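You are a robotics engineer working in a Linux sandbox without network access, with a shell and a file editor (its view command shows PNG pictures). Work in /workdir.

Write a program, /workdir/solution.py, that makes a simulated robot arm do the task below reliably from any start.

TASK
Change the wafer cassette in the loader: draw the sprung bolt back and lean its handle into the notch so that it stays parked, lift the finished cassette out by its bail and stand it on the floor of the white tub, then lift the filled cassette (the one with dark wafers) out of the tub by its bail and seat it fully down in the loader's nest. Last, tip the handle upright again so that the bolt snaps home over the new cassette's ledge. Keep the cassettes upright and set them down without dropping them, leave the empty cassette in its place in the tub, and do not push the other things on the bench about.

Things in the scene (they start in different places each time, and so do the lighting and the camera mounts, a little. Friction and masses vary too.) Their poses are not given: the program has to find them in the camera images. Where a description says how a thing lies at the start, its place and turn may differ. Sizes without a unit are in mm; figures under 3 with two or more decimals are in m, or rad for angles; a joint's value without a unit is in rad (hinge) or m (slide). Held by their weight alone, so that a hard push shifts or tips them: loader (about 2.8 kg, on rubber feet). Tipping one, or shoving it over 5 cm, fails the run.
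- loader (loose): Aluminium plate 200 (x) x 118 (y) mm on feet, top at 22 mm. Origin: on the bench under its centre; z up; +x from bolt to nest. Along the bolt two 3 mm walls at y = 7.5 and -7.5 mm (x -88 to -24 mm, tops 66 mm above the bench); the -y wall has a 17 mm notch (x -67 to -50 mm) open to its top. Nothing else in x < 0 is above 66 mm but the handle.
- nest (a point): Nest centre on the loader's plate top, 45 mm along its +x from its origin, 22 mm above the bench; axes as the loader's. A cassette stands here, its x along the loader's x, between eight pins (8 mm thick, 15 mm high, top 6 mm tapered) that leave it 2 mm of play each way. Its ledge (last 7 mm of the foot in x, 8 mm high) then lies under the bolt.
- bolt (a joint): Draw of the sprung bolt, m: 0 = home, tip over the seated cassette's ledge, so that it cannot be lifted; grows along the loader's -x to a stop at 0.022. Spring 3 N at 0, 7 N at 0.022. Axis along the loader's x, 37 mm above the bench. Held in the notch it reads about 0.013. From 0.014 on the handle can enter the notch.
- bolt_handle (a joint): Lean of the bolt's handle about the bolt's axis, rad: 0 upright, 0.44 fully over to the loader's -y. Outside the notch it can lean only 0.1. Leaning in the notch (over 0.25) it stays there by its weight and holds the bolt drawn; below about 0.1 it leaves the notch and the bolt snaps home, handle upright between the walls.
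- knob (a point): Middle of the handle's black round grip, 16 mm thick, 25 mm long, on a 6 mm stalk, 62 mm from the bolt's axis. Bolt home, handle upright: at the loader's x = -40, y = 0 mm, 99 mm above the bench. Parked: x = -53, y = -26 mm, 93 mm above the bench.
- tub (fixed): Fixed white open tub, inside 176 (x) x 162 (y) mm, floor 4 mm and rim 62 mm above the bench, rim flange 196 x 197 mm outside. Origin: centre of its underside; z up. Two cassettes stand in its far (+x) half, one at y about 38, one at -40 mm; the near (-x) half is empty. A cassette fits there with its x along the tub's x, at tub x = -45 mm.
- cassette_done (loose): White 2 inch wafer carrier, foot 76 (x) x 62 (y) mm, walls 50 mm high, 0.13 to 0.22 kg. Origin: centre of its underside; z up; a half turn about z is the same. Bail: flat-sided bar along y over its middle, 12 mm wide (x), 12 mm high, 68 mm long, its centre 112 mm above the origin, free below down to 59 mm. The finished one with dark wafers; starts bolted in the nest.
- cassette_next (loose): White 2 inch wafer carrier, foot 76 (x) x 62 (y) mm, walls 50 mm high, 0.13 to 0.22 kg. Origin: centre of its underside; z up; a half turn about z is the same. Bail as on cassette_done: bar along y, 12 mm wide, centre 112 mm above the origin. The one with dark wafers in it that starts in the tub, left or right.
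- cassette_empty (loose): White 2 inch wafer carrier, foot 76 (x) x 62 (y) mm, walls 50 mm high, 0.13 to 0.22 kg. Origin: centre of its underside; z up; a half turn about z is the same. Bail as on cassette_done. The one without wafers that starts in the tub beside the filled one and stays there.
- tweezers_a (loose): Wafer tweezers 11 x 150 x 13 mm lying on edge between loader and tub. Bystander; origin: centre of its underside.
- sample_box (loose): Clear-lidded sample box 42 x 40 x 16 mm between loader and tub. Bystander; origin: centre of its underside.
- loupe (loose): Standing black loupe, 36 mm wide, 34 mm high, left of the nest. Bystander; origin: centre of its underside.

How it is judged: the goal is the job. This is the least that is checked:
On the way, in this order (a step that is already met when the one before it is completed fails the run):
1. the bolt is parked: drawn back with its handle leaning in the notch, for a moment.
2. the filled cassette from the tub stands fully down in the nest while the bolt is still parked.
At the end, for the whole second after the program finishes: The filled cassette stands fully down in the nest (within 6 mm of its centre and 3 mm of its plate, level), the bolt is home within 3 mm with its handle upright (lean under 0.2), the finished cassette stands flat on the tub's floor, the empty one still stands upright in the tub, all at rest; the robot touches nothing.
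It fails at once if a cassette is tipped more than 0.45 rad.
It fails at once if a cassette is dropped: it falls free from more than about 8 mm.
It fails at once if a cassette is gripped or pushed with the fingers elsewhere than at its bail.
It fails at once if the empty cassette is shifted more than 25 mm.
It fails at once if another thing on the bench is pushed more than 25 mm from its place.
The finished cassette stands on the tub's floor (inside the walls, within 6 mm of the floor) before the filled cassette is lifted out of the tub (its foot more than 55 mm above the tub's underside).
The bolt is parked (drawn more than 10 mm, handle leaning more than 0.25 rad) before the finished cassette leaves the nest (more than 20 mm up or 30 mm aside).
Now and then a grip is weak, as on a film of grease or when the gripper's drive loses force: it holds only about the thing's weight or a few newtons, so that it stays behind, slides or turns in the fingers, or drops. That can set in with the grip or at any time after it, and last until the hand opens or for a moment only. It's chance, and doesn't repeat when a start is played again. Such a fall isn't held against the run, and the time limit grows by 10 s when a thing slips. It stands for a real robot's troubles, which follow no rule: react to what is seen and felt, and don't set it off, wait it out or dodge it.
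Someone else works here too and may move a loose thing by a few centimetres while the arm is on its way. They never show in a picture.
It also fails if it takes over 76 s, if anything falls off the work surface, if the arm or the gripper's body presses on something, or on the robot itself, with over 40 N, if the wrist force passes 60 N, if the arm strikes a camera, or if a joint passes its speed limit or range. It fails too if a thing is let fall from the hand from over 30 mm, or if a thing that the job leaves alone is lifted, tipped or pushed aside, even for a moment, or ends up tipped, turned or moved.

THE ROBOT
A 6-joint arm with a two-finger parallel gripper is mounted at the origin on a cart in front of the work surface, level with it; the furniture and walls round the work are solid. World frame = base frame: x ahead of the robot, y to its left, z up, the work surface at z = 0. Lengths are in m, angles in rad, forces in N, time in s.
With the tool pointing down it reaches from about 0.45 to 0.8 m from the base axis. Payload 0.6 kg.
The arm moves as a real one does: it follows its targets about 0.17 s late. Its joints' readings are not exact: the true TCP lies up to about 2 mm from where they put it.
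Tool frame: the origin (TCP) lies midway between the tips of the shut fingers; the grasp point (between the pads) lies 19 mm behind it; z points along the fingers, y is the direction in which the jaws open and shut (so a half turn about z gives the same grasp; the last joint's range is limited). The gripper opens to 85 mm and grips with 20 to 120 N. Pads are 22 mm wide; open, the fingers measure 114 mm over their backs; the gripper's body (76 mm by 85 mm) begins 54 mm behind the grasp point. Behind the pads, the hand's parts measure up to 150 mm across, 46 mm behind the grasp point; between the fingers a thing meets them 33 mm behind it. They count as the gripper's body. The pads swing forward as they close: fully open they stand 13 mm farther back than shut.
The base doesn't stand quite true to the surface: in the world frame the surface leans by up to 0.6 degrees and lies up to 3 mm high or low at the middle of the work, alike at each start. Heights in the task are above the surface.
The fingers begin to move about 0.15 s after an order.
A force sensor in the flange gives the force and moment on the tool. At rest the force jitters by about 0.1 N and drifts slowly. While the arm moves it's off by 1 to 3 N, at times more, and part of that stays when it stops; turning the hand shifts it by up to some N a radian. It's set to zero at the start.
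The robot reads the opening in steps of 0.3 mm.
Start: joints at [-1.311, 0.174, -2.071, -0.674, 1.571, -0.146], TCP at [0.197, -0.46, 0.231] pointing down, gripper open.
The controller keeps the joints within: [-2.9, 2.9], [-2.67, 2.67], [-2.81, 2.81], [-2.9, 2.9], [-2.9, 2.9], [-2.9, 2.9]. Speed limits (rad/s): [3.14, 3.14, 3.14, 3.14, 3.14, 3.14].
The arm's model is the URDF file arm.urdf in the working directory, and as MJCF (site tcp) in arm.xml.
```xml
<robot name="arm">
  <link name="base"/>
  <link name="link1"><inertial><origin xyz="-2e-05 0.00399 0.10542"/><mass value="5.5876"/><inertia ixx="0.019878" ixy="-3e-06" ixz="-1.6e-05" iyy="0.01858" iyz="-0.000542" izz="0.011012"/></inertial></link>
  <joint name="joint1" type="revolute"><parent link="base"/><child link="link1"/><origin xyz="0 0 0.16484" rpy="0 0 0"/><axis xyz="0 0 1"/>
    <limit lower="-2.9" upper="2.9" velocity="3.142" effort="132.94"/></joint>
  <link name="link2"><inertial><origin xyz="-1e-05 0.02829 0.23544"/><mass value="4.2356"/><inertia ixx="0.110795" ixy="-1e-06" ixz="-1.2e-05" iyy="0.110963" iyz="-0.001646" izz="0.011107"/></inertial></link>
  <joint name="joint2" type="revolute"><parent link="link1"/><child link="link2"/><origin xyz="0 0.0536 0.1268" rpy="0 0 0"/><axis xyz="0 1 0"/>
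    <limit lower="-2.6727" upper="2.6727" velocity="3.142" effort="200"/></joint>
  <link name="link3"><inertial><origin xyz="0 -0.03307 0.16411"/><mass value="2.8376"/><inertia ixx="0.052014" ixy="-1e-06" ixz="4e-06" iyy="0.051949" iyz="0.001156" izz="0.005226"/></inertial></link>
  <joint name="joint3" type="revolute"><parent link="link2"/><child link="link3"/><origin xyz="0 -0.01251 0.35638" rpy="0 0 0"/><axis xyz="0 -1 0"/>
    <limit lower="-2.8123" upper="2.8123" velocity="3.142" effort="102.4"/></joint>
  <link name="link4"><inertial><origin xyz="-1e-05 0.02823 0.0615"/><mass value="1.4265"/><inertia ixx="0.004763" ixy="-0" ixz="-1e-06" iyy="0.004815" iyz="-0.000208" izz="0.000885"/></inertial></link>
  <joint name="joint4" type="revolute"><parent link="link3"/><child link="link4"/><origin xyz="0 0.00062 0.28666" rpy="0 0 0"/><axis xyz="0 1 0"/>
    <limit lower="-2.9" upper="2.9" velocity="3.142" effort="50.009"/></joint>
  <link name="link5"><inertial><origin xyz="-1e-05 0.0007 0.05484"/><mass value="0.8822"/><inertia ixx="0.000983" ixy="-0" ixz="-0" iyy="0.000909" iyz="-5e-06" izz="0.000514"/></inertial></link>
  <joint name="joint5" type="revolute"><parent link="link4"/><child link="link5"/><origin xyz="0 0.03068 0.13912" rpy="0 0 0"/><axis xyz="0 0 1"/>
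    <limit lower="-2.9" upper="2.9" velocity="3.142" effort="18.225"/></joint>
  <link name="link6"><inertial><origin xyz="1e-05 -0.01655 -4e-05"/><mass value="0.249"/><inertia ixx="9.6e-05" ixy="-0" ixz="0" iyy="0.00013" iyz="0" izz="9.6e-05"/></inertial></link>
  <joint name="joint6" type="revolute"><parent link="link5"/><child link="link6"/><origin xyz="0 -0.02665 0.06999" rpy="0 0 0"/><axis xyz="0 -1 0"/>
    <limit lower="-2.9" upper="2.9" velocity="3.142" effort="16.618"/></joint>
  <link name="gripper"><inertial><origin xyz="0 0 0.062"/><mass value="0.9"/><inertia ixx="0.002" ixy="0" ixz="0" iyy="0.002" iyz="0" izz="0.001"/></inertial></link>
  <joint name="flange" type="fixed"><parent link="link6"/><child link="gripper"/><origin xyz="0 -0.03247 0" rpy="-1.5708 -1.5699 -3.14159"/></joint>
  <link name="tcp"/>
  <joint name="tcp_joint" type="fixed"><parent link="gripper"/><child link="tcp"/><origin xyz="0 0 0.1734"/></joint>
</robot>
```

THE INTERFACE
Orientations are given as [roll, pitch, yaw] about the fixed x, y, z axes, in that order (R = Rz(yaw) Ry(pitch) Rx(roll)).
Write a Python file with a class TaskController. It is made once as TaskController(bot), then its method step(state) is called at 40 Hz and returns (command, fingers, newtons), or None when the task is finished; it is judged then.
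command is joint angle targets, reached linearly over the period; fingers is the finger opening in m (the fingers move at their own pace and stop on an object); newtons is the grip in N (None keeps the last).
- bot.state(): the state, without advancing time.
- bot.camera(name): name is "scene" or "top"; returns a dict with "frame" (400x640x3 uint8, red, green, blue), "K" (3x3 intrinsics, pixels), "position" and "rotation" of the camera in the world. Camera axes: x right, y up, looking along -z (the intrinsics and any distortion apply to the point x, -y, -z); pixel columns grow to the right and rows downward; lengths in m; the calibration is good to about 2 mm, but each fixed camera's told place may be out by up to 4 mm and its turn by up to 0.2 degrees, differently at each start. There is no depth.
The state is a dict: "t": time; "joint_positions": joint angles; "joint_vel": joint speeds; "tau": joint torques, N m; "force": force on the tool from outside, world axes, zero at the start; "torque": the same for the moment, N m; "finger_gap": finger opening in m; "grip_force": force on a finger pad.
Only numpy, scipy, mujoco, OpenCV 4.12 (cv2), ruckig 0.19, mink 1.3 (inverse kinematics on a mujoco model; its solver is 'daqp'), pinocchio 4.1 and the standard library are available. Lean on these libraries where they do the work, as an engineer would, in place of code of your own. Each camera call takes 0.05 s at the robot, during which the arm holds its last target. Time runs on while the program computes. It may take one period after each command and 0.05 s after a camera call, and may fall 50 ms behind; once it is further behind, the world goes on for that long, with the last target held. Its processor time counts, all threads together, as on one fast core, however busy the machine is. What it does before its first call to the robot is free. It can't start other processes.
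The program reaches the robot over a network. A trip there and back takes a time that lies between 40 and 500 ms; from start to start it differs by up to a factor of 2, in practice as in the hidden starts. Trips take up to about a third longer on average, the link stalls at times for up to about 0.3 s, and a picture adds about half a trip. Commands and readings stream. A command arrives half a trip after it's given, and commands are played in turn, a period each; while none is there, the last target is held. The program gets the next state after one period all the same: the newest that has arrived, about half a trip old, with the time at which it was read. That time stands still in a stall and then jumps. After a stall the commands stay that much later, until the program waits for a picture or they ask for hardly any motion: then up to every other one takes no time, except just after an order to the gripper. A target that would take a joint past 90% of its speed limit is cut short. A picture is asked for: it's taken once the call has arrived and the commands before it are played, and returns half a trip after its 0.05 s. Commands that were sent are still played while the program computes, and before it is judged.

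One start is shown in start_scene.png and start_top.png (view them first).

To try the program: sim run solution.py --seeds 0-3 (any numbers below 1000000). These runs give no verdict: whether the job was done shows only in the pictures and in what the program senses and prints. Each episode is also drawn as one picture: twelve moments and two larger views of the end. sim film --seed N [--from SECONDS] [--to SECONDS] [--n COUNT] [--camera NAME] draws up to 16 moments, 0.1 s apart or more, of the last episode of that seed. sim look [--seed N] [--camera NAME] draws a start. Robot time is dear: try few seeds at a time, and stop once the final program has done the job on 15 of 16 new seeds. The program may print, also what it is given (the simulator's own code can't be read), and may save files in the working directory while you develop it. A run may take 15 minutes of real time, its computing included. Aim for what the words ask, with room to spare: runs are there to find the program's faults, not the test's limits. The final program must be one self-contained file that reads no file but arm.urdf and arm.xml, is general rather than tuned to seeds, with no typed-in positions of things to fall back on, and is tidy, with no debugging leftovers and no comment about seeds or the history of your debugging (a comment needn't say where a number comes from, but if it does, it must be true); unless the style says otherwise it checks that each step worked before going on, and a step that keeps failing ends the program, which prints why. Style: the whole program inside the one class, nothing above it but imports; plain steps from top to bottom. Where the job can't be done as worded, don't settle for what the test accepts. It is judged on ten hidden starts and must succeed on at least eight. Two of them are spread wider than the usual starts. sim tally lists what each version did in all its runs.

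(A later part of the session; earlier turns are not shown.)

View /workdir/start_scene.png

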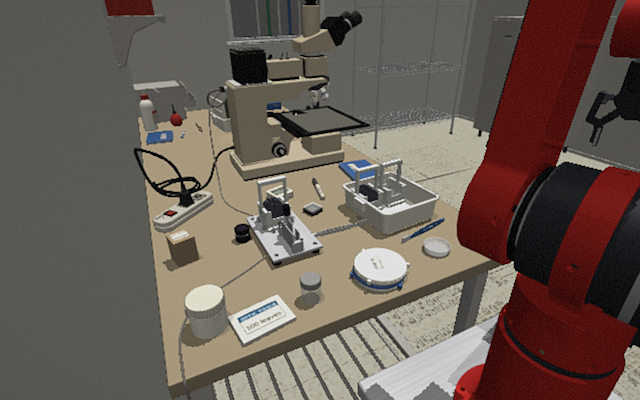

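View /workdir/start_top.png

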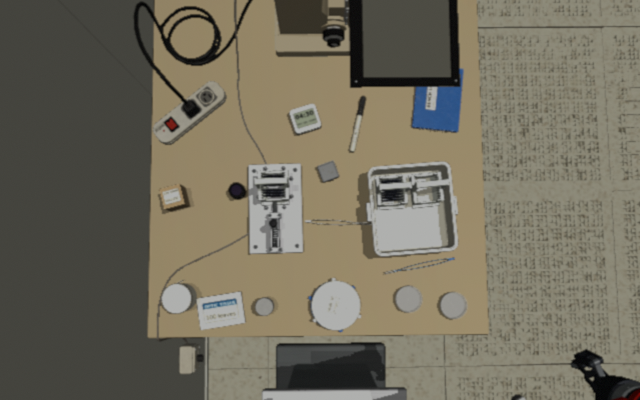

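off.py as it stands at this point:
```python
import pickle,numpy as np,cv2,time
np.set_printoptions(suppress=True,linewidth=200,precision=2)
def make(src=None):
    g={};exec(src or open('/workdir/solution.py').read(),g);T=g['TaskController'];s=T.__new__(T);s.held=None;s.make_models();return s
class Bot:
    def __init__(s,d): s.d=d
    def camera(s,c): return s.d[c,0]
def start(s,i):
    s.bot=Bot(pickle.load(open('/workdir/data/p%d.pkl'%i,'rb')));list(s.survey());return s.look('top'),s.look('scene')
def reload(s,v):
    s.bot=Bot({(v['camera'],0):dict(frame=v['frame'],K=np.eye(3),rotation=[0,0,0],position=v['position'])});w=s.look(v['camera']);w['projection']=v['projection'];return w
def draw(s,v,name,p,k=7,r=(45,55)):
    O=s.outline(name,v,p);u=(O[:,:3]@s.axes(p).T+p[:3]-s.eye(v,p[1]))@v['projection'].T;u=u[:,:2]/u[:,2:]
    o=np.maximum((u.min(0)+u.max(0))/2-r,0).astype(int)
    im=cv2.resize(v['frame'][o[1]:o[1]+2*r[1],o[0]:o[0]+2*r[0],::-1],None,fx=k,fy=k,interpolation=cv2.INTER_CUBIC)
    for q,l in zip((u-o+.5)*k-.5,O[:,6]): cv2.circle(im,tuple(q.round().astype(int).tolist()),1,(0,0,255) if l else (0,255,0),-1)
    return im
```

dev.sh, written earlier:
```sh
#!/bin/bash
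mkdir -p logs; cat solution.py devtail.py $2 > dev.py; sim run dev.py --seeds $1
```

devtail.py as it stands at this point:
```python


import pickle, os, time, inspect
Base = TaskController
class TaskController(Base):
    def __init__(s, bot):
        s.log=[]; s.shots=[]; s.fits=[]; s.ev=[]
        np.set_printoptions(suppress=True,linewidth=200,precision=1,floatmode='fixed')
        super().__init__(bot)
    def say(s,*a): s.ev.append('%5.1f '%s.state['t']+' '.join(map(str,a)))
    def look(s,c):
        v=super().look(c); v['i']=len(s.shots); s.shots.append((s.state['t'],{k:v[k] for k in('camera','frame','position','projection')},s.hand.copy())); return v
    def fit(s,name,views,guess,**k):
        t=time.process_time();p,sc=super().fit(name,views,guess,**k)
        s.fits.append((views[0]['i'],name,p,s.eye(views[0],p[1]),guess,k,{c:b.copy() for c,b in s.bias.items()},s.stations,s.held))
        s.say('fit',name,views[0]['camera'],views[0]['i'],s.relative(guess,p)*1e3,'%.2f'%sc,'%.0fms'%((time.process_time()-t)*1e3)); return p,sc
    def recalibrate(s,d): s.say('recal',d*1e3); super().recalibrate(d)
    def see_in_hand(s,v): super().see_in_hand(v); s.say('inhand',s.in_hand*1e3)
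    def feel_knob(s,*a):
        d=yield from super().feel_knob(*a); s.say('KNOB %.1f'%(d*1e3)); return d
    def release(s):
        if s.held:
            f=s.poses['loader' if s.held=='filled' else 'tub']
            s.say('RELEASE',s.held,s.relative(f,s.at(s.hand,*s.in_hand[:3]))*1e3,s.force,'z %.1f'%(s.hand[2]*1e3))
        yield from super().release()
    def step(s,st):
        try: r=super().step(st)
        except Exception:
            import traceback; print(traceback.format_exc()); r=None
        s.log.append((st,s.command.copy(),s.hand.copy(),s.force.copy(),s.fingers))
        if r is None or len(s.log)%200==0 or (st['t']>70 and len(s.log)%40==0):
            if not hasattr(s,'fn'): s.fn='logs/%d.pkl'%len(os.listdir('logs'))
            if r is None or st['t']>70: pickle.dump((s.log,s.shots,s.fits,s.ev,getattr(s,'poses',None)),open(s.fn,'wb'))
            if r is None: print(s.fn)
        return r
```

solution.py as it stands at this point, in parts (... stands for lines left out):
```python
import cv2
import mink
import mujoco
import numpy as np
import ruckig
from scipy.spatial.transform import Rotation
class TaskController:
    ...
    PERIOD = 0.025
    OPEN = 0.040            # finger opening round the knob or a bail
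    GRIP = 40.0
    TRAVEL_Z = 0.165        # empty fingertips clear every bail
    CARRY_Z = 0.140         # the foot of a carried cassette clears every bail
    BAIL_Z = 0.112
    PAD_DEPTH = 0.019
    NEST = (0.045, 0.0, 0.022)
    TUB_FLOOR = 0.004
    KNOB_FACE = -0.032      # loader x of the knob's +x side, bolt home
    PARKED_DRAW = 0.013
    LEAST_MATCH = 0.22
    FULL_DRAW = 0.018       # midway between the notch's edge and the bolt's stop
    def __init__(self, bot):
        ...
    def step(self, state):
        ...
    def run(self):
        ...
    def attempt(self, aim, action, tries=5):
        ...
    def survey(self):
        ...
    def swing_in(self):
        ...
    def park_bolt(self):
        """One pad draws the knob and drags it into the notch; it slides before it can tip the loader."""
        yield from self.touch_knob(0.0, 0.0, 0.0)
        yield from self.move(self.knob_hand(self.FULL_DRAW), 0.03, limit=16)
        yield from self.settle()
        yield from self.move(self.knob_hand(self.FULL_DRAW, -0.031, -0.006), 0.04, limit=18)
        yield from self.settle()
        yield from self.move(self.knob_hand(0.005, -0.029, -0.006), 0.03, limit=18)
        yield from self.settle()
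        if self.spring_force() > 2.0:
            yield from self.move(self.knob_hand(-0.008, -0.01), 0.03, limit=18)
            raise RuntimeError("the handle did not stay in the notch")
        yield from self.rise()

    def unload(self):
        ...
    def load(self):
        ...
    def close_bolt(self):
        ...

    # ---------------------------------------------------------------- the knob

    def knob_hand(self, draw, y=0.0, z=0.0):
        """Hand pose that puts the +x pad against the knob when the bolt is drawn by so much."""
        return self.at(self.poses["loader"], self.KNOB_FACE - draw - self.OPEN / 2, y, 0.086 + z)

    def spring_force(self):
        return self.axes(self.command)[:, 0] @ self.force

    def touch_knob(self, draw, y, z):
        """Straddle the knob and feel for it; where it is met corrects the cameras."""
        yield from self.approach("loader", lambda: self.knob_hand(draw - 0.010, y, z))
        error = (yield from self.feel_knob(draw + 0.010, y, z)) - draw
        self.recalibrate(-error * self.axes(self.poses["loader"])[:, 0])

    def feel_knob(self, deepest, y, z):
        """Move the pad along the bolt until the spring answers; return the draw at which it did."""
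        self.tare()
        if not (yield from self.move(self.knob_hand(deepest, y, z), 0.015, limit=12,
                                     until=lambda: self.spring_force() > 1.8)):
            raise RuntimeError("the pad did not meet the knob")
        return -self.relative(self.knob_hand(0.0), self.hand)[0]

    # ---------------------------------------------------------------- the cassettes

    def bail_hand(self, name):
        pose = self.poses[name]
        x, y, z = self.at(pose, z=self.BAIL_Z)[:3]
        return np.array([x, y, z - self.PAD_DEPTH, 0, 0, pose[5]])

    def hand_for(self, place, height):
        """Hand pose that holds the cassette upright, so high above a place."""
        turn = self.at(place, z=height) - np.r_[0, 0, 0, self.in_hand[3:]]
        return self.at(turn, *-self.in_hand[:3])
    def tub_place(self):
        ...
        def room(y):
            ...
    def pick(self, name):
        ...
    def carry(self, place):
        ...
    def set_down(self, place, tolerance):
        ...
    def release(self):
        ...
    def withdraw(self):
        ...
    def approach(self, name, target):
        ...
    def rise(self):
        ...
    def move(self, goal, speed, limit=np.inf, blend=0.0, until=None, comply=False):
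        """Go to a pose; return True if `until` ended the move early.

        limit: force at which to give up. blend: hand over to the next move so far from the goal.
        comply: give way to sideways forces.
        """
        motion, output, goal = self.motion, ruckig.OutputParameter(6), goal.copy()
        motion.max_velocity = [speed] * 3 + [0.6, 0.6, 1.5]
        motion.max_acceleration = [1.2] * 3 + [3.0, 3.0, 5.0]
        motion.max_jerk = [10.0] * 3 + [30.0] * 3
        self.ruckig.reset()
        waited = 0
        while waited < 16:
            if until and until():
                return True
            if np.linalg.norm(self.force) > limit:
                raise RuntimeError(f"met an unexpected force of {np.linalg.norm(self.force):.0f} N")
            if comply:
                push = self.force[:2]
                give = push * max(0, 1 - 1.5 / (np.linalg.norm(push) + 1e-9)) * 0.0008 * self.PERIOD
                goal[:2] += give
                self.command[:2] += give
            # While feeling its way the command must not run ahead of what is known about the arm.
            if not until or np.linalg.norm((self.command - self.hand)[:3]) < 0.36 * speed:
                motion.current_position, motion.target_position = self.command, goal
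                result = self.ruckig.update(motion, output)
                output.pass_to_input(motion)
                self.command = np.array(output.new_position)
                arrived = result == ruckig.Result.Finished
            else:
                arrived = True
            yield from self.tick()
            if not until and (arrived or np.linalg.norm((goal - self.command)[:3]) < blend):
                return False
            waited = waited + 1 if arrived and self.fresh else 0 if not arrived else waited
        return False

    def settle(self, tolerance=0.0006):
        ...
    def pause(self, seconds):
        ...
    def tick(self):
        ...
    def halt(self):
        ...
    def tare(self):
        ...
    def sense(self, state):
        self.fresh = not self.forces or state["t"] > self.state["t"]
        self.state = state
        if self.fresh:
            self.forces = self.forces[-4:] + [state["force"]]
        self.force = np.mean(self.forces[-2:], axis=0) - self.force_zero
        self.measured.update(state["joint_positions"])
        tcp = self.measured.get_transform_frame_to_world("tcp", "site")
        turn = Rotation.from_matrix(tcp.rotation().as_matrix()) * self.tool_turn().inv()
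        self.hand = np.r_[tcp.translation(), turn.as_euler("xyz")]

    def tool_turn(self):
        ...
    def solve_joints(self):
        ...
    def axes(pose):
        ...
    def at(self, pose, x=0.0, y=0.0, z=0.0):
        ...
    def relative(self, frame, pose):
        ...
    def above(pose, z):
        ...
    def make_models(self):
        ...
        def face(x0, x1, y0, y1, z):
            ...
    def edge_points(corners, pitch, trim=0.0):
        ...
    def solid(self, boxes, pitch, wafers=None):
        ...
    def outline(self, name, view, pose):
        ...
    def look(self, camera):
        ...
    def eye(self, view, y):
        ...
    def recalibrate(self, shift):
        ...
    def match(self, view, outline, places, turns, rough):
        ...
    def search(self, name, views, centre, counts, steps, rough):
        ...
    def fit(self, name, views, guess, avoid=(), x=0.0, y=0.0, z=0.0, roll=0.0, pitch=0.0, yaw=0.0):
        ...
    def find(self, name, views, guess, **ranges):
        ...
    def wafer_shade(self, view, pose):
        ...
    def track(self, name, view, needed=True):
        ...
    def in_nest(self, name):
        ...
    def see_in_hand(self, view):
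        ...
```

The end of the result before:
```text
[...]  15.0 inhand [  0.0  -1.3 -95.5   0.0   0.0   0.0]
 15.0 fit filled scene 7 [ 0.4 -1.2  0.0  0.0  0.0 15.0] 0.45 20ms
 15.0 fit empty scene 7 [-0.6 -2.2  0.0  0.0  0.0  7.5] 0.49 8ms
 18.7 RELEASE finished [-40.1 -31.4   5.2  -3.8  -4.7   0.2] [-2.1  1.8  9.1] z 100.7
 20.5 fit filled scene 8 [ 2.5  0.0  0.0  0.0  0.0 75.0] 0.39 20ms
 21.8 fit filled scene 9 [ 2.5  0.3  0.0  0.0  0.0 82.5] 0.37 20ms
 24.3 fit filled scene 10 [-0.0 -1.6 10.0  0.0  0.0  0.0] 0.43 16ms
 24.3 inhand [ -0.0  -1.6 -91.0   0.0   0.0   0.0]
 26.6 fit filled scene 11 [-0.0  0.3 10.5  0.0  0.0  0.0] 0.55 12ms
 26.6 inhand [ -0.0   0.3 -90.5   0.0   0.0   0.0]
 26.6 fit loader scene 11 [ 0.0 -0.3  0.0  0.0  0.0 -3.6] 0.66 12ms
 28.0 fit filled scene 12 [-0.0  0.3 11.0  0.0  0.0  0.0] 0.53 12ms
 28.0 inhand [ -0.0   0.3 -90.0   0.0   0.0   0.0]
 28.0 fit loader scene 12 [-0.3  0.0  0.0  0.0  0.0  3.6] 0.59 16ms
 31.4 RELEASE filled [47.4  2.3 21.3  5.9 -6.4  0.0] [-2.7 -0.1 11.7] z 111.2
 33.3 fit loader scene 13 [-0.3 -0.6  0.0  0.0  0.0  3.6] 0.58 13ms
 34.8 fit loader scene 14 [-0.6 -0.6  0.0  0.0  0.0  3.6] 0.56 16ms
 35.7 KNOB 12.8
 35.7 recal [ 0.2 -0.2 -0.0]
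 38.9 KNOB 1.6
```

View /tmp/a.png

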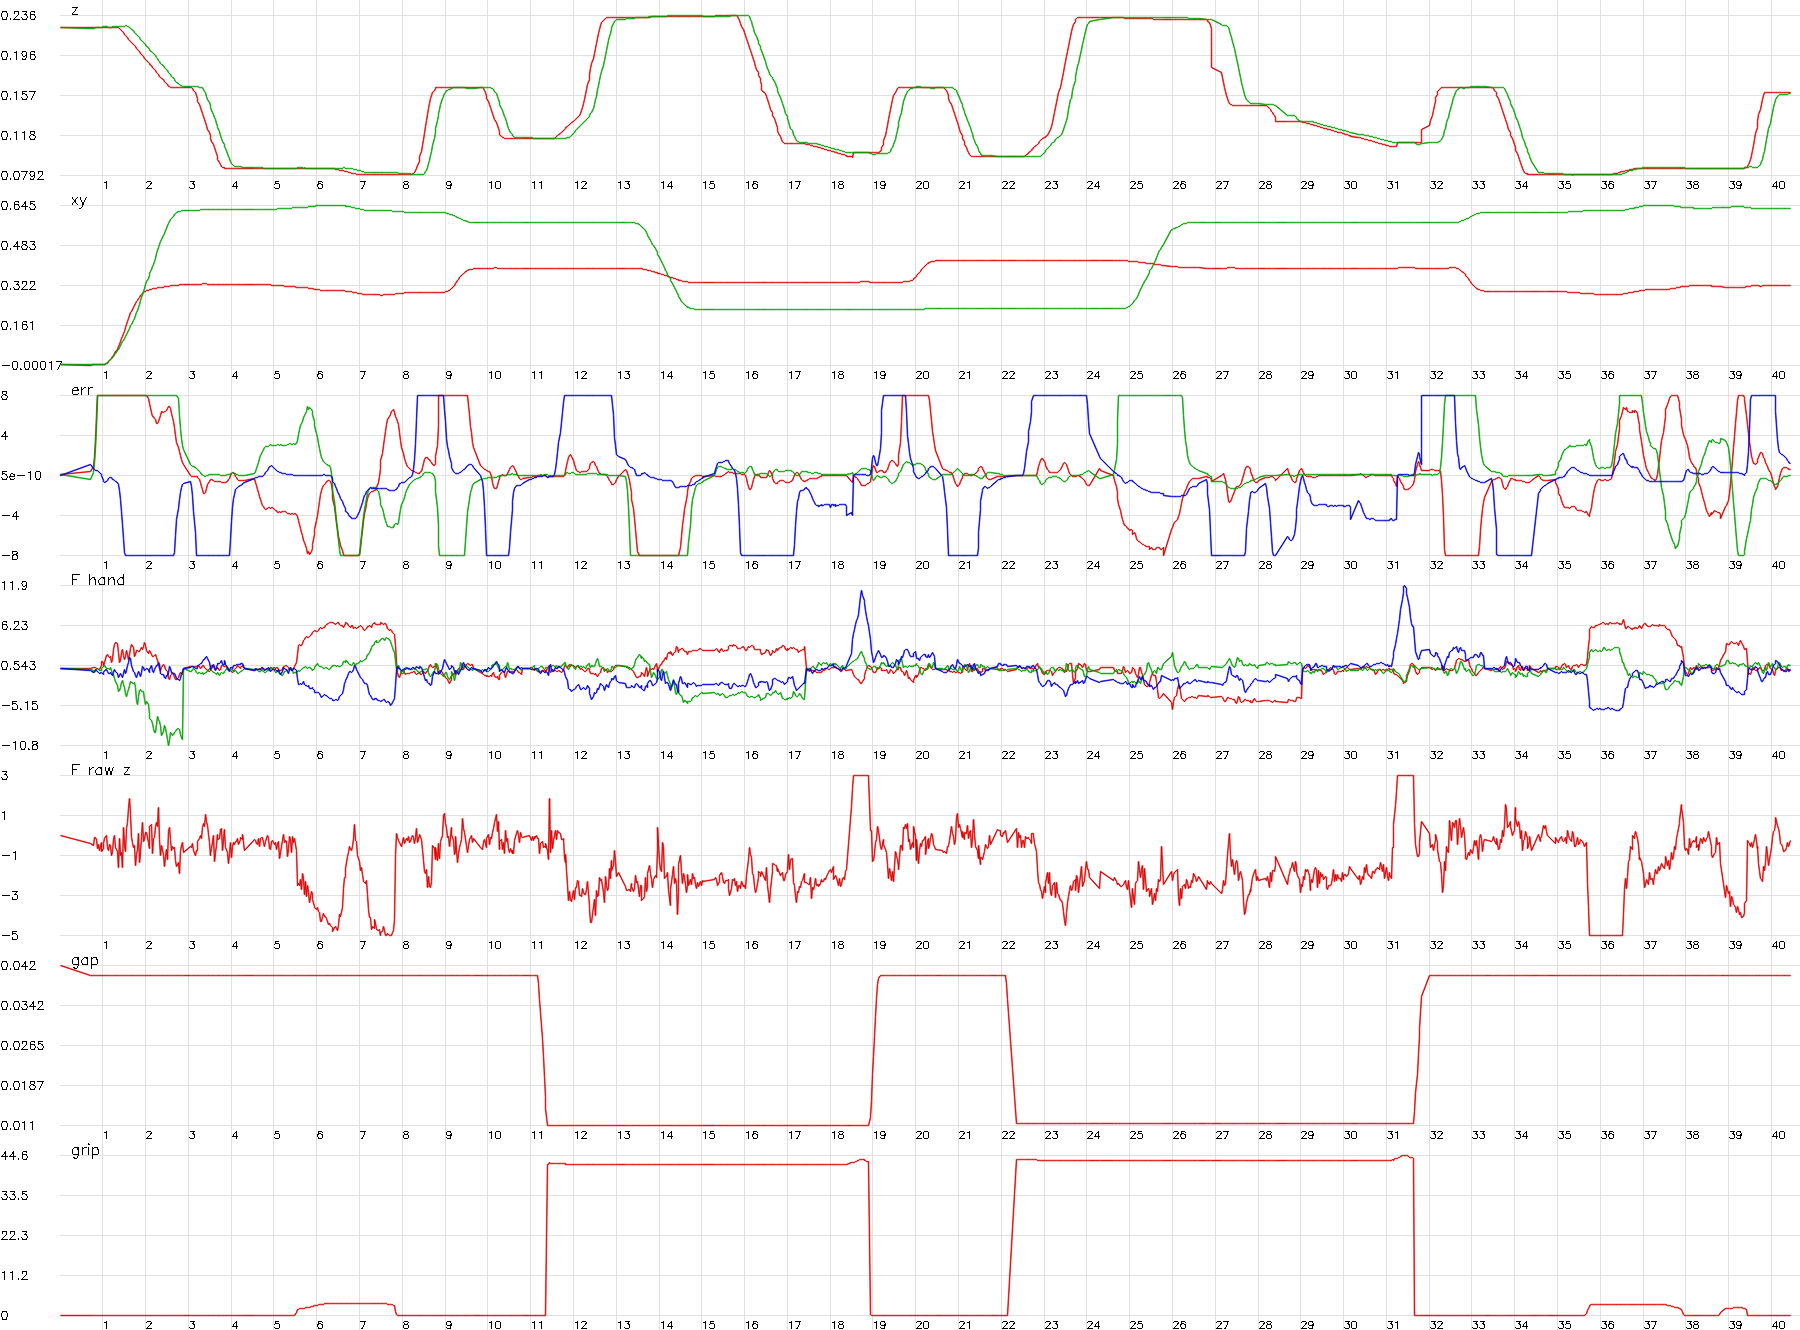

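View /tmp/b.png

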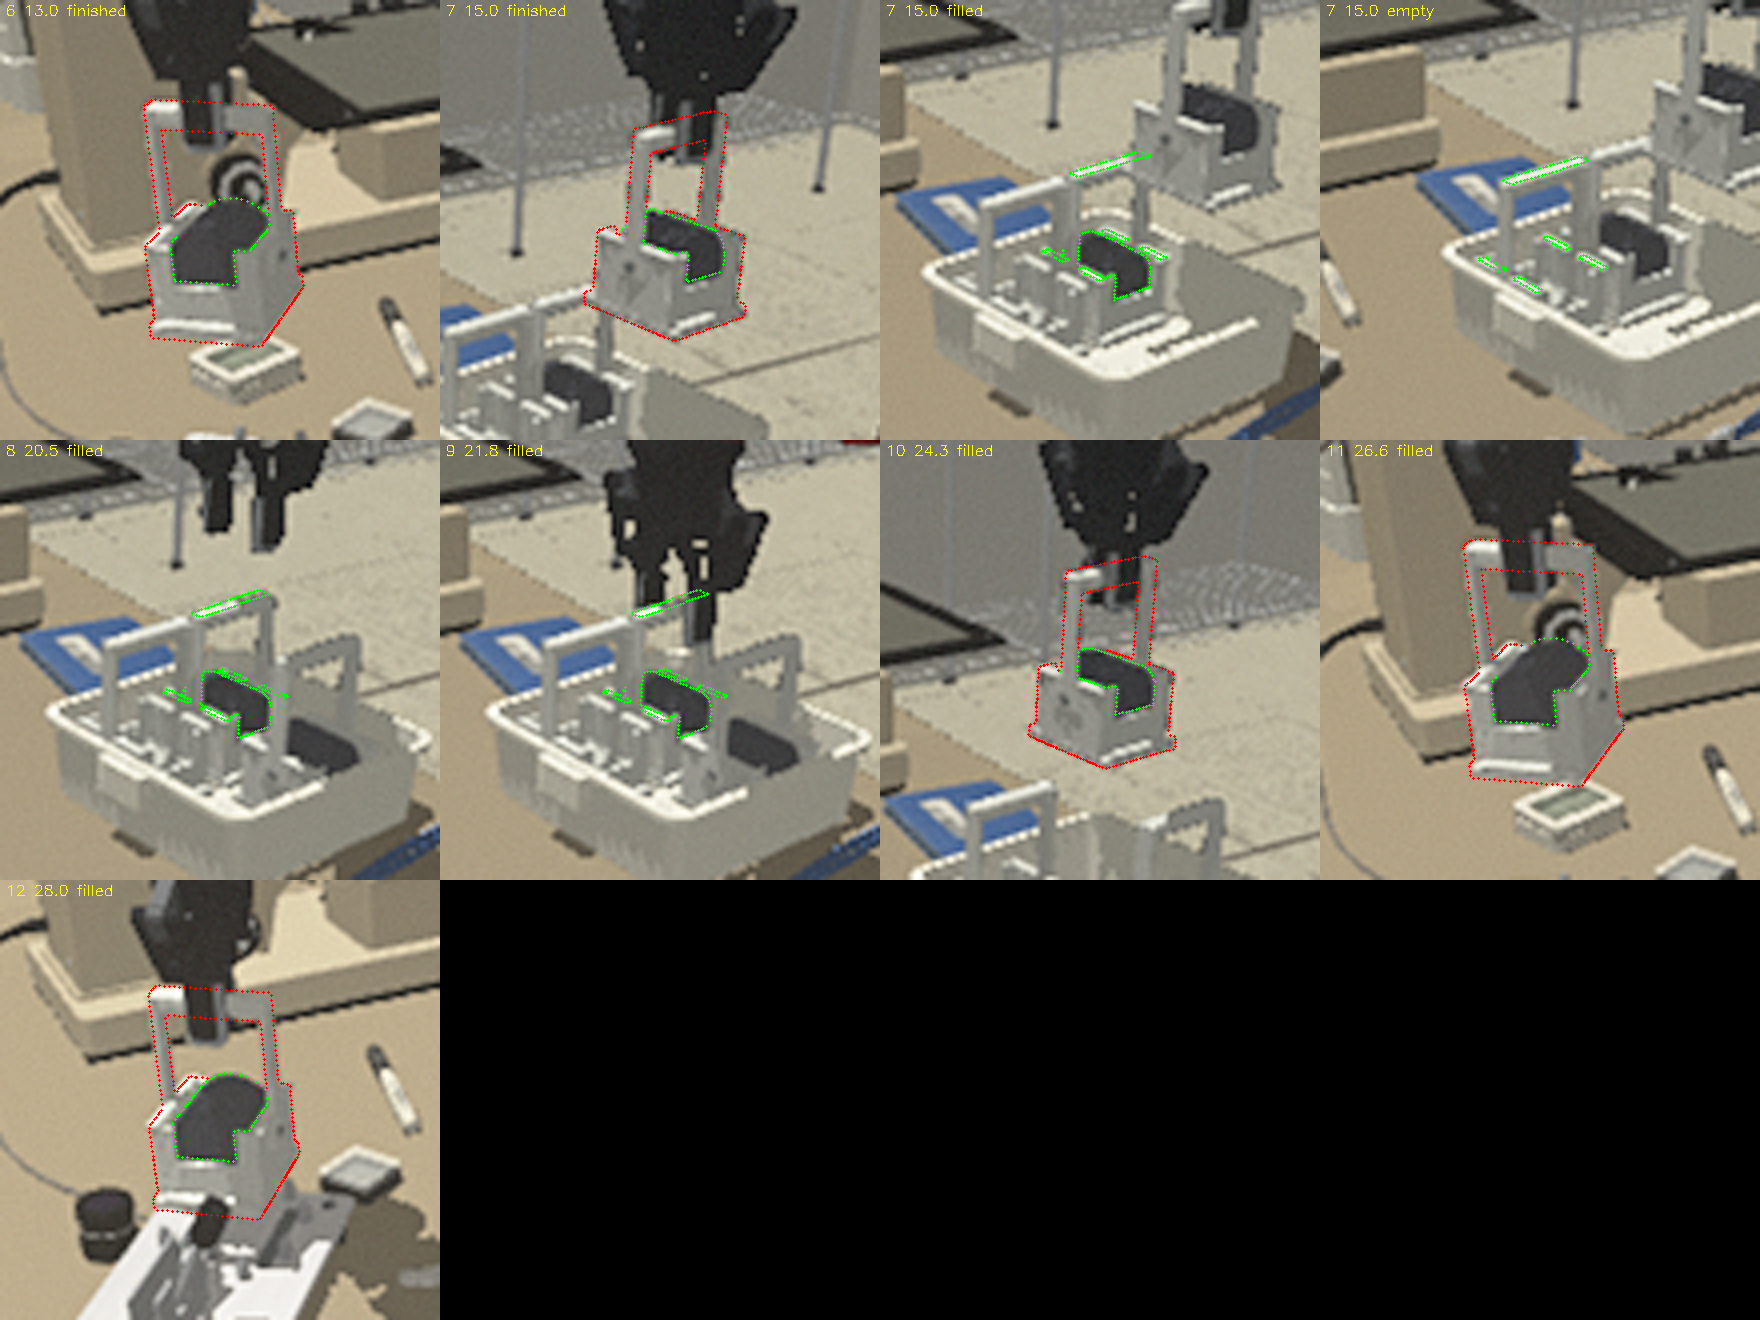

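```bash
cd /workdir; cat > t5.py <<'E'
from off import *
import sys
s=make();log,shots,fits,ev,poses=pickle.load(open('logs/%s.pkl'%sys.argv[1],'rb'))
L=poses['loader'];a=list(map(float,sys.argv[2:]))
for t0,t1 in zip(a[::2],a[1::2]):
  for st,c,h,f,g in log[::2]:
    if t0<st['t']<t1: print('%.2f'%st['t'],s.relative(L,c)[:3]*1e3,s.relative(L,h)*1e3,f@s.axes(L),'%.1f %.1f'%(st['finger_gap']*1e3,st['grip_force']))
  print()
E
python t5.py 1 5.2 5.8 30.8 31.8 35.4 35.9 37.6 39.3
```

View /workdir/pics/film_19_0.png

```text
5.22 [-51.35  -0.    86.  ] [-46.65  -0.01  85.83  -0.2    0.22   0.2 ] [ 0.31 -0.67  0.14] 40.0 0.0
5.27 [-52.31  -0.    86.  ] [-47.59   0.    85.89  -0.12   0.15   0.16] [ 0.43 -0.34 -0.04] 40.0 0.0
5.31 [-53.28  -0.    86.  ] [-48.36   0.01  85.93  -0.07   0.12   0.16] [ 0.27 -0.19 -0.43] 40.0 0.0
5.36 [-54.24  -0.    86.  ] [-49.26   0.02  85.95  -0.03   0.08   0.13] [-0.09 -0.1  -0.1 ] 40.0 0.0
5.42 [-55.2  -0.   86. ] [-50.32   0.02  85.99   0.01   0.03   0.07] [-0.06  0.11 -0.28] 40.0 0.0
5.46 [-56.16  -0.    86.  ] [-51.09   0.03  86.01   0.05   0.     0.06] [-0.01 -0.62  0.05] 40.0 0.0
5.52 [-57.13  -0.    86.  ] [-52.07  -0.04  86.03  -0.26  -0.51   0.05] [ 0.83 -0.47 -0.19] 40.0 0.7
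5.57 [-58.37   0.02  86.  ] [-52.34  -0.3   86.06  -0.72  -1.53  -0.77] [ 3.33 -0.18 -2.19] 40.0 1.6
5.62 [-60.24   0.01  86.  ] [-52.99  -0.45  86.06  -0.79  -1.67  -1.33] [ 3.27 -0.28 -2.08] 40.0 1.7
5.67 [-62.15  -0.01  86.  ] [-54.1   -0.39  86.05  -0.84  -1.65  -1.06] [ 3.65  0.09 -2.04] 40.0 1.8
5.72 [-64.05  -0.04  86.  ] [-55.09  -0.42  86.05  -0.9   -1.71  -1.1 ] [ 4.18  0.2  -2.28] 40.0 1.9
5.77 [-65.96  -0.06  86.  ] [-56.27  -0.44  86.05  -1.01  -1.8   -1.18] [ 4.58  0.24 -2.42] 40.0 2.0

30.82 [ 44.75  -0.31 110.42] [ 44.81  -0.3  114.99   0.08  -0.06  -0.06] [-0.2  -0.12  0.77] 11.2 43.0
30.87 [ 44.75  -0.31 109.82] [ 44.79  -0.31 114.38   0.03  -0.02  -0.05] [-0.08 -0.06  0.87] 11.2 43.0
30.92 [ 44.75  -0.31 109.22] [ 44.78  -0.33 113.76  -0.03   0.03  -0.04] [-0.17 -0.48  0.74] 11.2 43.0
30.97 [ 44.75  -0.31 108.62] [ 44.78  -0.33 113.17  -0.01   0.02  -0.05] [-0.22 -0.58  0.6 ] 11.2 43.0
31.02 [ 44.75  -0.31 108.02] [ 44.79  -0.32 112.58  -0.     0.01  -0.05] [-0.04 -0.23  0.59] 11.2 43.0
31.07 [ 44.75  -0.31 107.42] [ 44.79  -0.32 111.99   0.01  -0.    -0.05] [ 0.07 -0.3   0.35] 11.2 43.0
31.11 [ 44.75  -0.31 107.12] [ 44.8   -0.32 111.5    0.02  -0.02  -0.05] [-0.09 -0.49  0.36] 11.2 43.0
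31.16 [ 44.75  -0.31 106.82] [ 45.02  -0.03 111.36   0.86  -0.94   0.01] [-0.4  -0.1   1.79] 11.2 43.2
31.21 [ 44.75  -0.31 106.82] [ 45.37   0.25 111.31   1.89  -2.03  -0.03] [-0.81 -0.33  3.43] 11.2 43.5
31.26 [ 45.7    0.53 111.3 ] [ 45.7    0.53 111.3    2.86  -3.17  -0.04] [-0.94 -0.55  5.01] 11.2 43.8
31.30 [ 45.7    0.53 111.3 ] [ 45.95   0.79 111.28   3.7   -4.06  -0.  ] [-1.25 -0.87  7.08] 11.2 44.0
31.37 [ 45.7    0.53 111.3 ] [ 46.36   1.19 111.25   5.06  -5.51   0.01] [-1.62 -1.53  9.88] 11.2 44.4
31.41 [ 45.7    0.53 111.3 ] [ 46.62   1.44 111.25   5.91  -6.42   0.01] [-2.07 -1.76 11.68] 11.2 44.6
31.47 [ 45.7    0.53 111.3 ] [ 46.75   1.56 111.25   6.38  -6.85   0.  ] [-1.76 -1.6  11.36] 11.2 44.5
31.50 [ 45.7    0.53 111.3 ] [ 46.74   1.55 111.25   6.33  -6.83   0.  ] [-0.94 -0.63 10.15] 11.2 44.4
31.57 [ 45.7    0.53 111.3 ] [ 46.65   1.31 111.34   5.81  -6.43  -0.13] [0.59 0.36 7.31] 11.2 43.9
31.62 [ 45.7    0.53 111.3 ] [ 46.5    1.15 111.36   5.36  -5.82  -0.16] [0.78 0.4  6.08] 11.2 43.8
31.67 [ 45.7    0.53 111.3 ] [ 45.98   0.87 111.02   4.17  -4.16  -0.06] [0.3  0.45 4.38] 13.6 0.0
31.72 [ 45.7    0.53 111.3 ] [ 44.92  -0.12 109.44   0.67  -0.6    0.02] [-0.78 -0.01  1.66] 20.7 0.0
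31.77 [ 45.7    0.53 111.3 ] [ 44.83  -0.29 109.28   0.02   0.04  -0.08] [-0.56 -0.08  1.41] 28.1 0.0

35.42 [-64.61 -26.    80.  ] [-60.26 -26.18  79.36  -0.93   0.88   0.07] [ 0.44 -0.4  -0.86] 40.0 0.0
35.46 [-65.57 -26.    80.  ] [-60.97 -26.11  79.51  -0.66   0.65   0.11] [ 0.44 -0.47 -0.55] 40.0 0.0
35.52 [-66.53 -26.    80.  ] [-61.96 -26.05  79.67  -0.43   0.43   0.07] [ 0.46 -0.37 -0.73] 40.0 0.0
35.57 [-67.5 -26.   80. ] [-62.86 -26.03  79.75  -0.31   0.33   0.07] [ 0.62 -0.55 -0.54] 40.0 0.0
35.62 [-68.46 -26.    80.  ] [-63.78 -26.01  79.83  -0.19   0.24   0.06] [ 0.45 -0.47 -0.67] 40.0 0.0
35.67 [-69.42 -26.    80.  ] [-64.7  -26.01  79.88  -0.17   0.12   0.04] [ 0.56  0.03 -0.75] 40.0 0.3
35.72 [-70.35 -26.    80.  ] [-65.   -26.12  79.99  -0.64  -1.31  -0.28] [ 3.26  1.21 -3.27] 40.0 1.7
35.76 [-70.42 -26.06  80.  ] [-65.28 -26.21  80.07  -0.76  -2.09  -0.77] [ 5.61  2.26 -5.46] 40.0 2.7
35.82 [-69.56 -26.    80.  ] [-66.16 -26.23  80.08  -0.73  -2.3   -1.09] [ 5.88  2.52 -5.81] 40.0 2.9
35.87 [-69.01 -26.    80.  ] [-67.12 -26.23  80.08  -0.78  -2.34  -1.04] [ 5.93  2.66 -5.8 ] 40.0 2.9

37.62 [-54.95   2.78  86.  ] [-64.41   2.37  86.65  -2.4   -5.69  -2.12] [ 5.57 -2.54 -1.77] 40.0 2.6
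37.67 [-52.53   2.57  86.  ] [-62.76   2.35  86.67  -2.15  -5.5   -1.92] [ 4.89 -2.27 -1.4 ] 40.0 2.5
37.72 [-50.12   2.36  86.  ] [-60.91   2.31  86.68  -1.92  -5.28  -1.64] [ 4.47 -1.89 -1.45] 40.0 2.3
37.76 [-47.73   2.15  86.  ] [-59.24   2.31  86.7   -1.59  -4.89  -1.32] [ 4.19 -1.73 -0.94] 40.0 2.2
37.81 [-46.2    2.02  86.  ] [-57.17   2.37  86.69  -0.98  -4.04  -1.07] [ 3.37 -1.75 -0.34] 40.0 2.0
37.86 [-46.   2.  86.] [-54.97   2.42  86.7   -0.44  -3.4   -0.85] [ 3.21 -2.15  0.37] 40.0 1.8
37.91 [-46.   2.  86.] [-52.75   2.45  86.69   0.09  -2.8   -0.58] [ 3.19 -2.31  1.16] 40.0 1.6
37.97 [-46.   2.  86.] [-51.61   2.97  86.24   2.1    1.82   0.55] [-0.17  0.12 -0.27] 40.0 0.0
38.02 [-46.   2.  86.] [-50.68   2.63  85.56   0.75   3.32   1.29] [-0.71  0.13 -0.99] 40.0 0.0
38.06 [-46.   2.  86.] [-49.39   2.36  85.46   0.46   3.18   0.79] [-0.6  -0.06 -1.13] 40.0 0.0
38.12 [-46.   2.  86.] [-48.15   2.42  85.73   0.76   2.1    0.79] [ 0.14 -0.43 -0.68] 40.0 0.0
38.17 [-46.   2.  86.] [-47.6    2.45  85.84   0.85   1.69   0.87] [-0.02 -0.46 -0.64] 40.0 0.0
38.22 [-46.03   2.    86.  ] [-47.19   2.3   85.82   0.51   1.42   0.73] [0. 0. 0.] 40.0 0.0
38.25 [-46.7   2.   86. ] [-47.02   2.24  85.82   0.37   1.29   0.68] [ 0.29 -0.02  0.07] 40.0 0.0
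38.30 [-47.66   2.    86.  ] [-46.82   2.21  85.85   0.31   1.09   0.65] [ 0.06  0.76 -0.23] 40.0 0.0
38.36 [-48.62   2.    86.  ] [-46.59   2.16  85.91   0.28   0.79   0.48] [0.28 0.34 0.19] 40.0 0.0
38.42 [-49.59   2.    86.  ] [-46.54   2.13  85.92   0.18   0.64   0.45] [0.23 0.46 0.11] 40.0 0.0
38.47 [-50.55   2.    86.  ] [-46.59   2.12  85.88   0.06   0.66   0.54] [0.16 0.63 0.1 ] 40.0 0.0
38.52 [-51.51   2.    86.  ] [-46.69   2.04  85.85  -0.15   0.52  -0.26] [0.23 0.47 0.24] 40.0 0.0
38.55 [-52.47   2.    86.  ] [-47.11   1.93  85.68  -0.42   0.66  -0.58] [0.14 0.57 0.45] 40.0 0.0
38.60 [-53.44   2.    86.  ] [-48.19   1.74  85.29  -1.06   1.26  -0.5 ] [-0.05  0.22 -0.36] 40.0 0.0
38.67 [-54.4   2.   86. ] [-49.56   1.66  85.22  -1.21   1.38  -0.42] [-0.16  0.1  -0.6 ] 40.0 0.0
38.72 [-55.36   2.    86.  ] [-50.46   1.78  85.44  -0.83   0.92  -0.32] [ 0.14  0.63 -0.11] 40.0 0.0
38.77 [-56.33   2.    86.  ] [-51.42   1.88  85.62  -0.51   0.61  -0.2 ] [ 0.24  0.47 -0.04] 40.0 0.0
38.81 [-57.29   2.    86.  ] [-52.1    1.83  85.72  -0.83  -0.14  -0.1 ] [ 1.12  0.3  -0.51] 40.0 0.8
38.81 [-57.77   2.    86.  ] [-52.1    1.83  85.72  -0.83  -0.14  -0.1 ] [ 1.12  0.3  -0.51] 40.0 0.8
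38.81 [-57.77   2.    86.  ] [-52.1    1.83  85.72  -0.83  -0.14  -0.1 ] [ 1.12  0.3  -0.51] 40.0 0.8
38.96 [-58.44   1.97  86.  ] [-54.09   1.35  85.76  -1.93  -1.67  -0.85] [ 3.61  1.12 -2.43] 40.0 1.8
39.02 [-57.45   1.76  86.  ] [-54.78   1.36  85.76  -1.87  -1.49  -0.8 ] [ 3.47  0.75 -2.46] 40.0 1.9
39.07 [-54.93   1.41  86.  ] [-55.29   1.4   85.78  -1.66  -1.28  -0.92] [ 3.83  0.79 -2.92] 40.0 1.9
39.12 [-52.19   1.05  86.  ] [-56.01   1.46  85.77  -1.51  -1.02  -0.79] [ 3.61  0.82 -2.94] 40.0 2.0
39.17 [-49.45   0.68  86.  ] [-56.69   1.51  85.78  -1.36  -0.84  -0.62] [ 3.57  0.78 -3.17] 40.0 2.0
39.22 [-46.72   0.32  86.  ] [-57.21   1.55  85.79  -1.23  -0.57  -0.26] [ 3.66  0.45 -3.34] 40.0 2.0
39.26 [-44.56   0.06  86.  ] [-57.19   1.58  85.8   -1.04  -0.41  -0.35] [ 3.71  0.56 -3.44] 40.0 2.0
```

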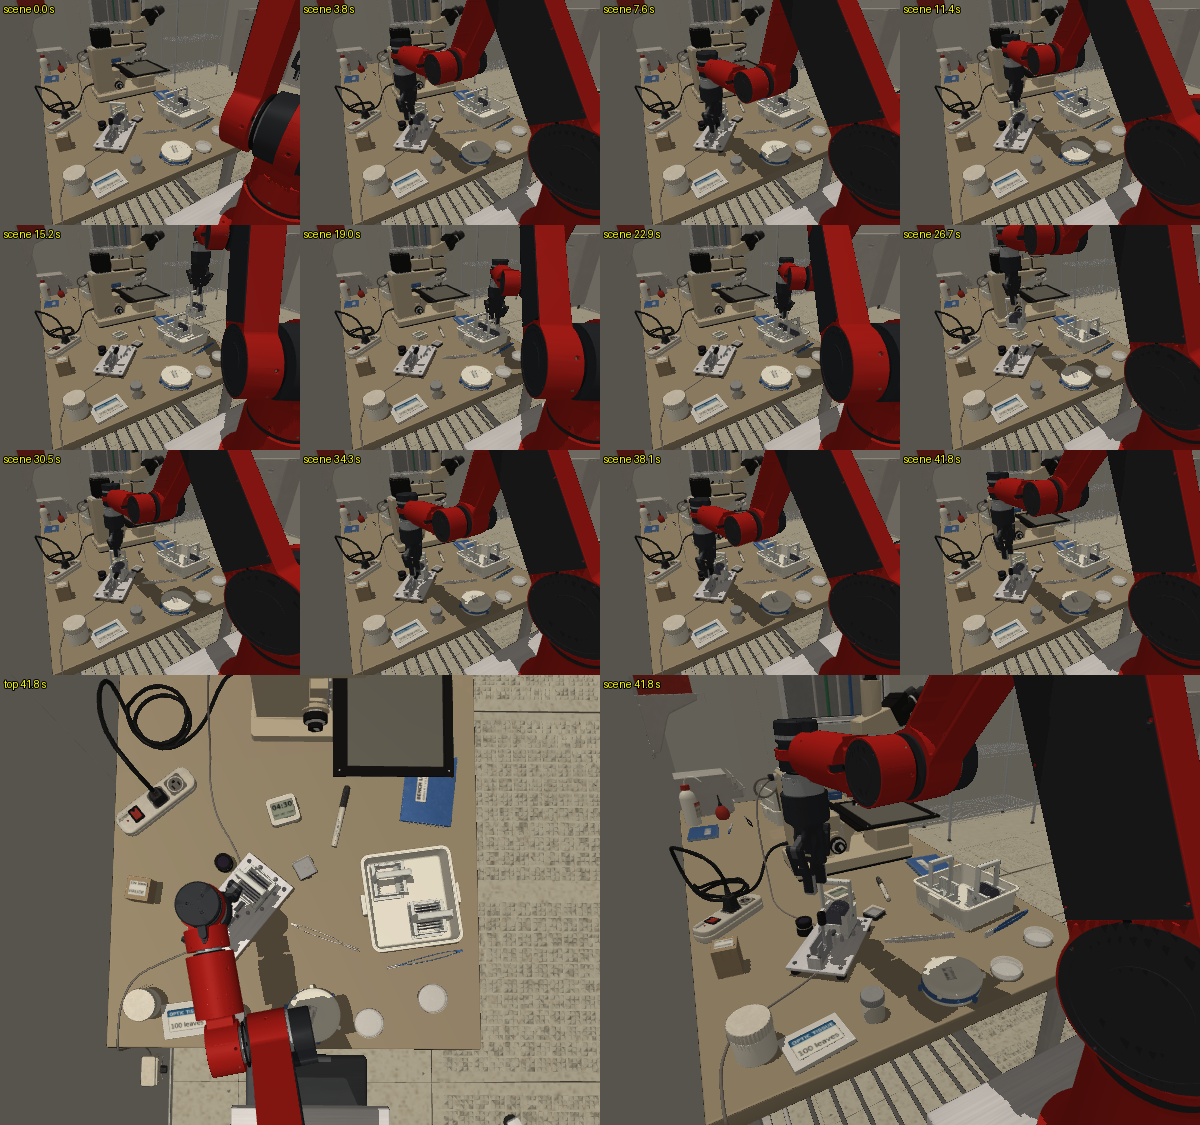

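```bash
cd /workdir; python - <<'E'
s=open('solution.py').read()
i=s.index("    def feel_knob");j=s.index("    # ---------------------------------------------------------------- the cassettes")
s=s[:i]+'''    def feel_knob(self, deepest, y, z):
        """Move the pad along the bolt until it meets the knob; return the bolt's draw there."""
        self.tare()
        for _ in range(3):
            if not (yield from self.move(self.knob_hand(deepest, y, z), 0.015, limit=12, until=self.pad_loaded)):
                raise RuntimeError("the pad did not meet the knob")
            draw = -self.relative(self.knob_hand(0.0), self.hand)[0]
            if self.reading_gap < 0.07:
                return draw
            yield from self.move(self.knob_hand(draw - 0.009, y, z), 0.04, limit=18)
            yield from self.settle()
        raise RuntimeError("the link stalled at every touch of the knob")

'''+s[j:]
s=s.replace('''    def spring_force(self):
        return self.axes(self.command)[:, 0] @ self.force
''','''    def pad_loaded(self):
        return self.state["grip_force"] > 0.6
''').replace("if self.spring_force() > 2.0:","if self.pad_loaded():")
s=s.replace('''        self.fresh = not self.forces or state["t"] > self.state["t"]
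        self.state = state
        if self.fresh:''','''        self.reading_gap = state["t"] - self.state["t"] if self.forces else self.PERIOD
        self.state = state
        if self.reading_gap > 0:''').replace("arrived and self.fresh else","arrived and self.reading_gap > 0 else")
open('solution.py','w').write(s)
s=open('devtail.py').read()
s=s.replace("            if r is None: print(s.fn)","""            if r is None:
                print(s.fn); print('\\n'.join(e for e in s.ev if any(k in e for k in('KNOB','RELEASE','MOVED','WEAK'))))""")
s=s.replace("    def release(s):","""    def track(s,name,*a,**k):
        old=s.poses[name]; r=super().track(name,*a,**k)
        if r: s.say('MOVED',name,s.relative(old,s.poses[name])*1e3)
        return r
    def release(s):""")
s=s.replace("        s.log.append(","        if s.held and st['grip_force']<30 and s.log[-1][0]['grip_force']>=30: s.say('WEAK',st['grip_force'],st['finger_gap'])\n        s.log.append(")
s=s.replace("s.fn='logs/%d.pkl'%len(os.listdir('logs'))","s.fn='logs/%d.pkl'%len(os.listdir('logs')); open(s.fn,'wb').close()")
open('devtail.py','w').write(s)
E
time ./dev.sh 1-8
```

```text
seed 1: ran (44.87 s, 0.5 s of it while the program computed)
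  peaks (forces smoothed over 0.04 s; joint_speed as a share of its limit): {'wrist_N': 10.95, 'joint_speed': 0.29}
  printed:
    Cassette changed.
    logs/2.pkl
      6.5 KNOB -0.0
     21.0 RELEASE finished [-39.4 -31.5   3.0  -4.1  -6.6   0.2] [-3.3  2.0 10.9] z 102.0
     33.6 RELEASE filled [48.0 -0.9 20.2 -2.5 -7.7  0.1] [-3.2 -0.1 12.0] z 110.4
     38.2 KNOB 12.7
     41.9 KNOB 0.3
seed 2: ran (44.0 s, 0.42 s of it while the program computed)
  peaks (forces smoothed over 0.04 s; joint_speed as a share of its limit): {'wrist_N': 10.28, 'joint_speed': 0.3}
  printed:
    Cassette changed.
    logs/4.pkl
      6.4 KNOB 5.3
     20.6 RELEASE finished [-39.0 -31.7   3.8  -4.5  -7.6   0.1] [-2.6  1.2 11.4] z 101.0
     33.0 RELEASE filled [47.8  0.2 20.9  0.3 -7.4  0.1] [-2.8 -0.1 11.6] z 110.6
     37.5 KNOB 12.6
     41.1 KNOB 0.3
seed 3: ran (44.51 s, 0.52 s of it while the program computed)
  peaks (forces smoothed over 0.04 s; joint_speed as a share of its limit): {'wrist_N': 11.29, 'joint_speed': 0.29}
  printed:
    Cassette changed.
    logs/3.pkl
      6.4 KNOB 1.2
     13.3 WEAK 27.831234633922577 0.011543999999999999
     20.8 RELEASE finished [-38.8 -31.3   6.1  -3.2  -8.1  -0.0] [-2.8  0.3 11.0] z 103.4
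     33.0 RELEASE filled [48.5  0.1 21.0 -0.0 -9.2  0.0] [-3.4 -0.2 12.1] z 111.2
     37.9 KNOB 12.8
     41.5 KNOB 0.2
seed 4: ran (43.32 s, 0.55 s of it while the program computed)
  peaks (forces smoothed over 0.04 s; joint_speed as a share of its limit): {'wrist_N': 10.27, 'joint_speed': 0.4}
  printed:
    Cassette changed.
    logs/5.pkl
      5.8 KNOB -2.2
     20.0 RELEASE finished [-38.7 -30.9   3.8  -2.4  -8.2   0.2] [-1.9  1.5 12.0] z 100.8
     32.5 RELEASE filled [47.4  2.7 21.0  6.8 -6.4  0.0] [-2.7 -0.5 12.0] z 111.0
     37.1 KNOB 12.5
     40.4 KNOB 0.4
seed 5: ran (44.31 s, 0.49 s of it while the program computed)
  peaks (forces smoothed over 0.04 s; joint_speed as a share of its limit): {'wrist_N': 11.21, 'joint_speed': 0.42}
  printed:
    Cassette changed.
    logs/6.pkl
      6.0 KNOB 0.6
     20.3 RELEASE finished [-38.6 -32.1   4.9  -5.5  -8.5   0.1] [-3.0  1.3 13.5] z 101.2
     33.1 RELEASE filled [48.2 -1.0 21.2 -2.9 -8.3  0.2] [-2.4 -0.7 11.4] z 111.4
     37.9 KNOB 12.5
     41.3 KNOB 0.5
seed 6: ran (43.28 s, 0.58 s of it while the program computed)
  peaks (forces smoothed over 0.04 s; joint_speed as a share of its limit): {'wrist_N': 9.7, 'joint_speed': 0.29}
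  printed:
    Cassette changed.
    logs/7.pkl
      6.2 KNOB 2.3
     16.0 WEAK 29.853830337524414 0.011248
     20.1 RELEASE finished [-41.0 -30.7   4.6  -1.5  -2.3  -0.2] [ 0.8 -0.2  5.1] z 103.4
     32.4 RELEASE filled [48.2  1.0 20.8  2.3 -8.4  0.1] [-2.8 -0.3 11.3] z 110.7
     37.0 KNOB 12.9
     40.3 KNOB 0.1
seed 7: ran (42.51 s, 0.55 s of it while the program computed)
  peaks (forces smoothed over 0.04 s; joint_speed as a share of its limit): {'wrist_N': 10.24, 'joint_speed': 0.36}
  printed:
    Cassette changed.
    logs/8.pkl
      5.9 KNOB 2.5
     19.8 RELEASE finished [-39.7 -32.4   5.8  -6.2  -5.9  -0.1] [-2.4  2.1 12.0] z 101.3
     31.9 RELEASE filled [47.5  1.6 19.7  3.9 -6.8  0.1] [-2.3 -0.5  9.4] z 111.5
     36.2 KNOB 12.8
     39.6 KNOB 0.3
seed 8: ran (50.81 s, 0.51 s of it while the program computed)
  peaks (forces smoothed over 0.04 s; joint_speed as a share of its limit): {'wrist_N': 9.73, 'joint_speed': 0.3}
  printed:
    13.5 s, trying to stand the finished cassette in the tub: the finished cassette slipped out of the fingers
    17.5 s, trying to stand the finished cassette in the tub: the finished cassette slipped out of the fingers
    Cassette changed.
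    logs/9.pkl
      6.2 KNOB 0.1
     12.7 WEAK 13.25263649225235 0.01184
     17.2 WEAK 18.526683747768402 0.011543999999999999
     24.3 MOVED empty [ 3.1 20.4  0.0  0.0  0.0 90.0]
     28.2 RELEASE finished [-38.9 -31.2   3.3  -3.2  -7.8   0.1] [-2.4  1.4 11.0] z 101.6
     39.8 RELEASE filled [47.8 -0.2 21.6 -0.5 -7.4  0.1] [-2.1 -0.8 10.2] z 110.8
     44.2 KNOB 12.8
     47.8 KNOB 0.3
seed 1 drawn, picture: /workdir/pics/film_27_1.png
seed 2 drawn, picture: /workdir/pics/film_27_2.png
seed 3 drawn, picture: /workdir/pics/film_27_3.png
seed 4 drawn, picture: /workdir/pics/film_27_4.png
seed 5 drawn, picture: /workdir/pics/film_27_5.png
seed 6 drawn, picture: /workdir/pics/film_27_6.png
seed 7 drawn, picture: /workdir/pics/film_27_7.png
seed 8 drawn, picture: /workdir/pics/film_27_8.png
8 run

real	3m12.092s
user	0m0.018s
sys	0m0.013s
```

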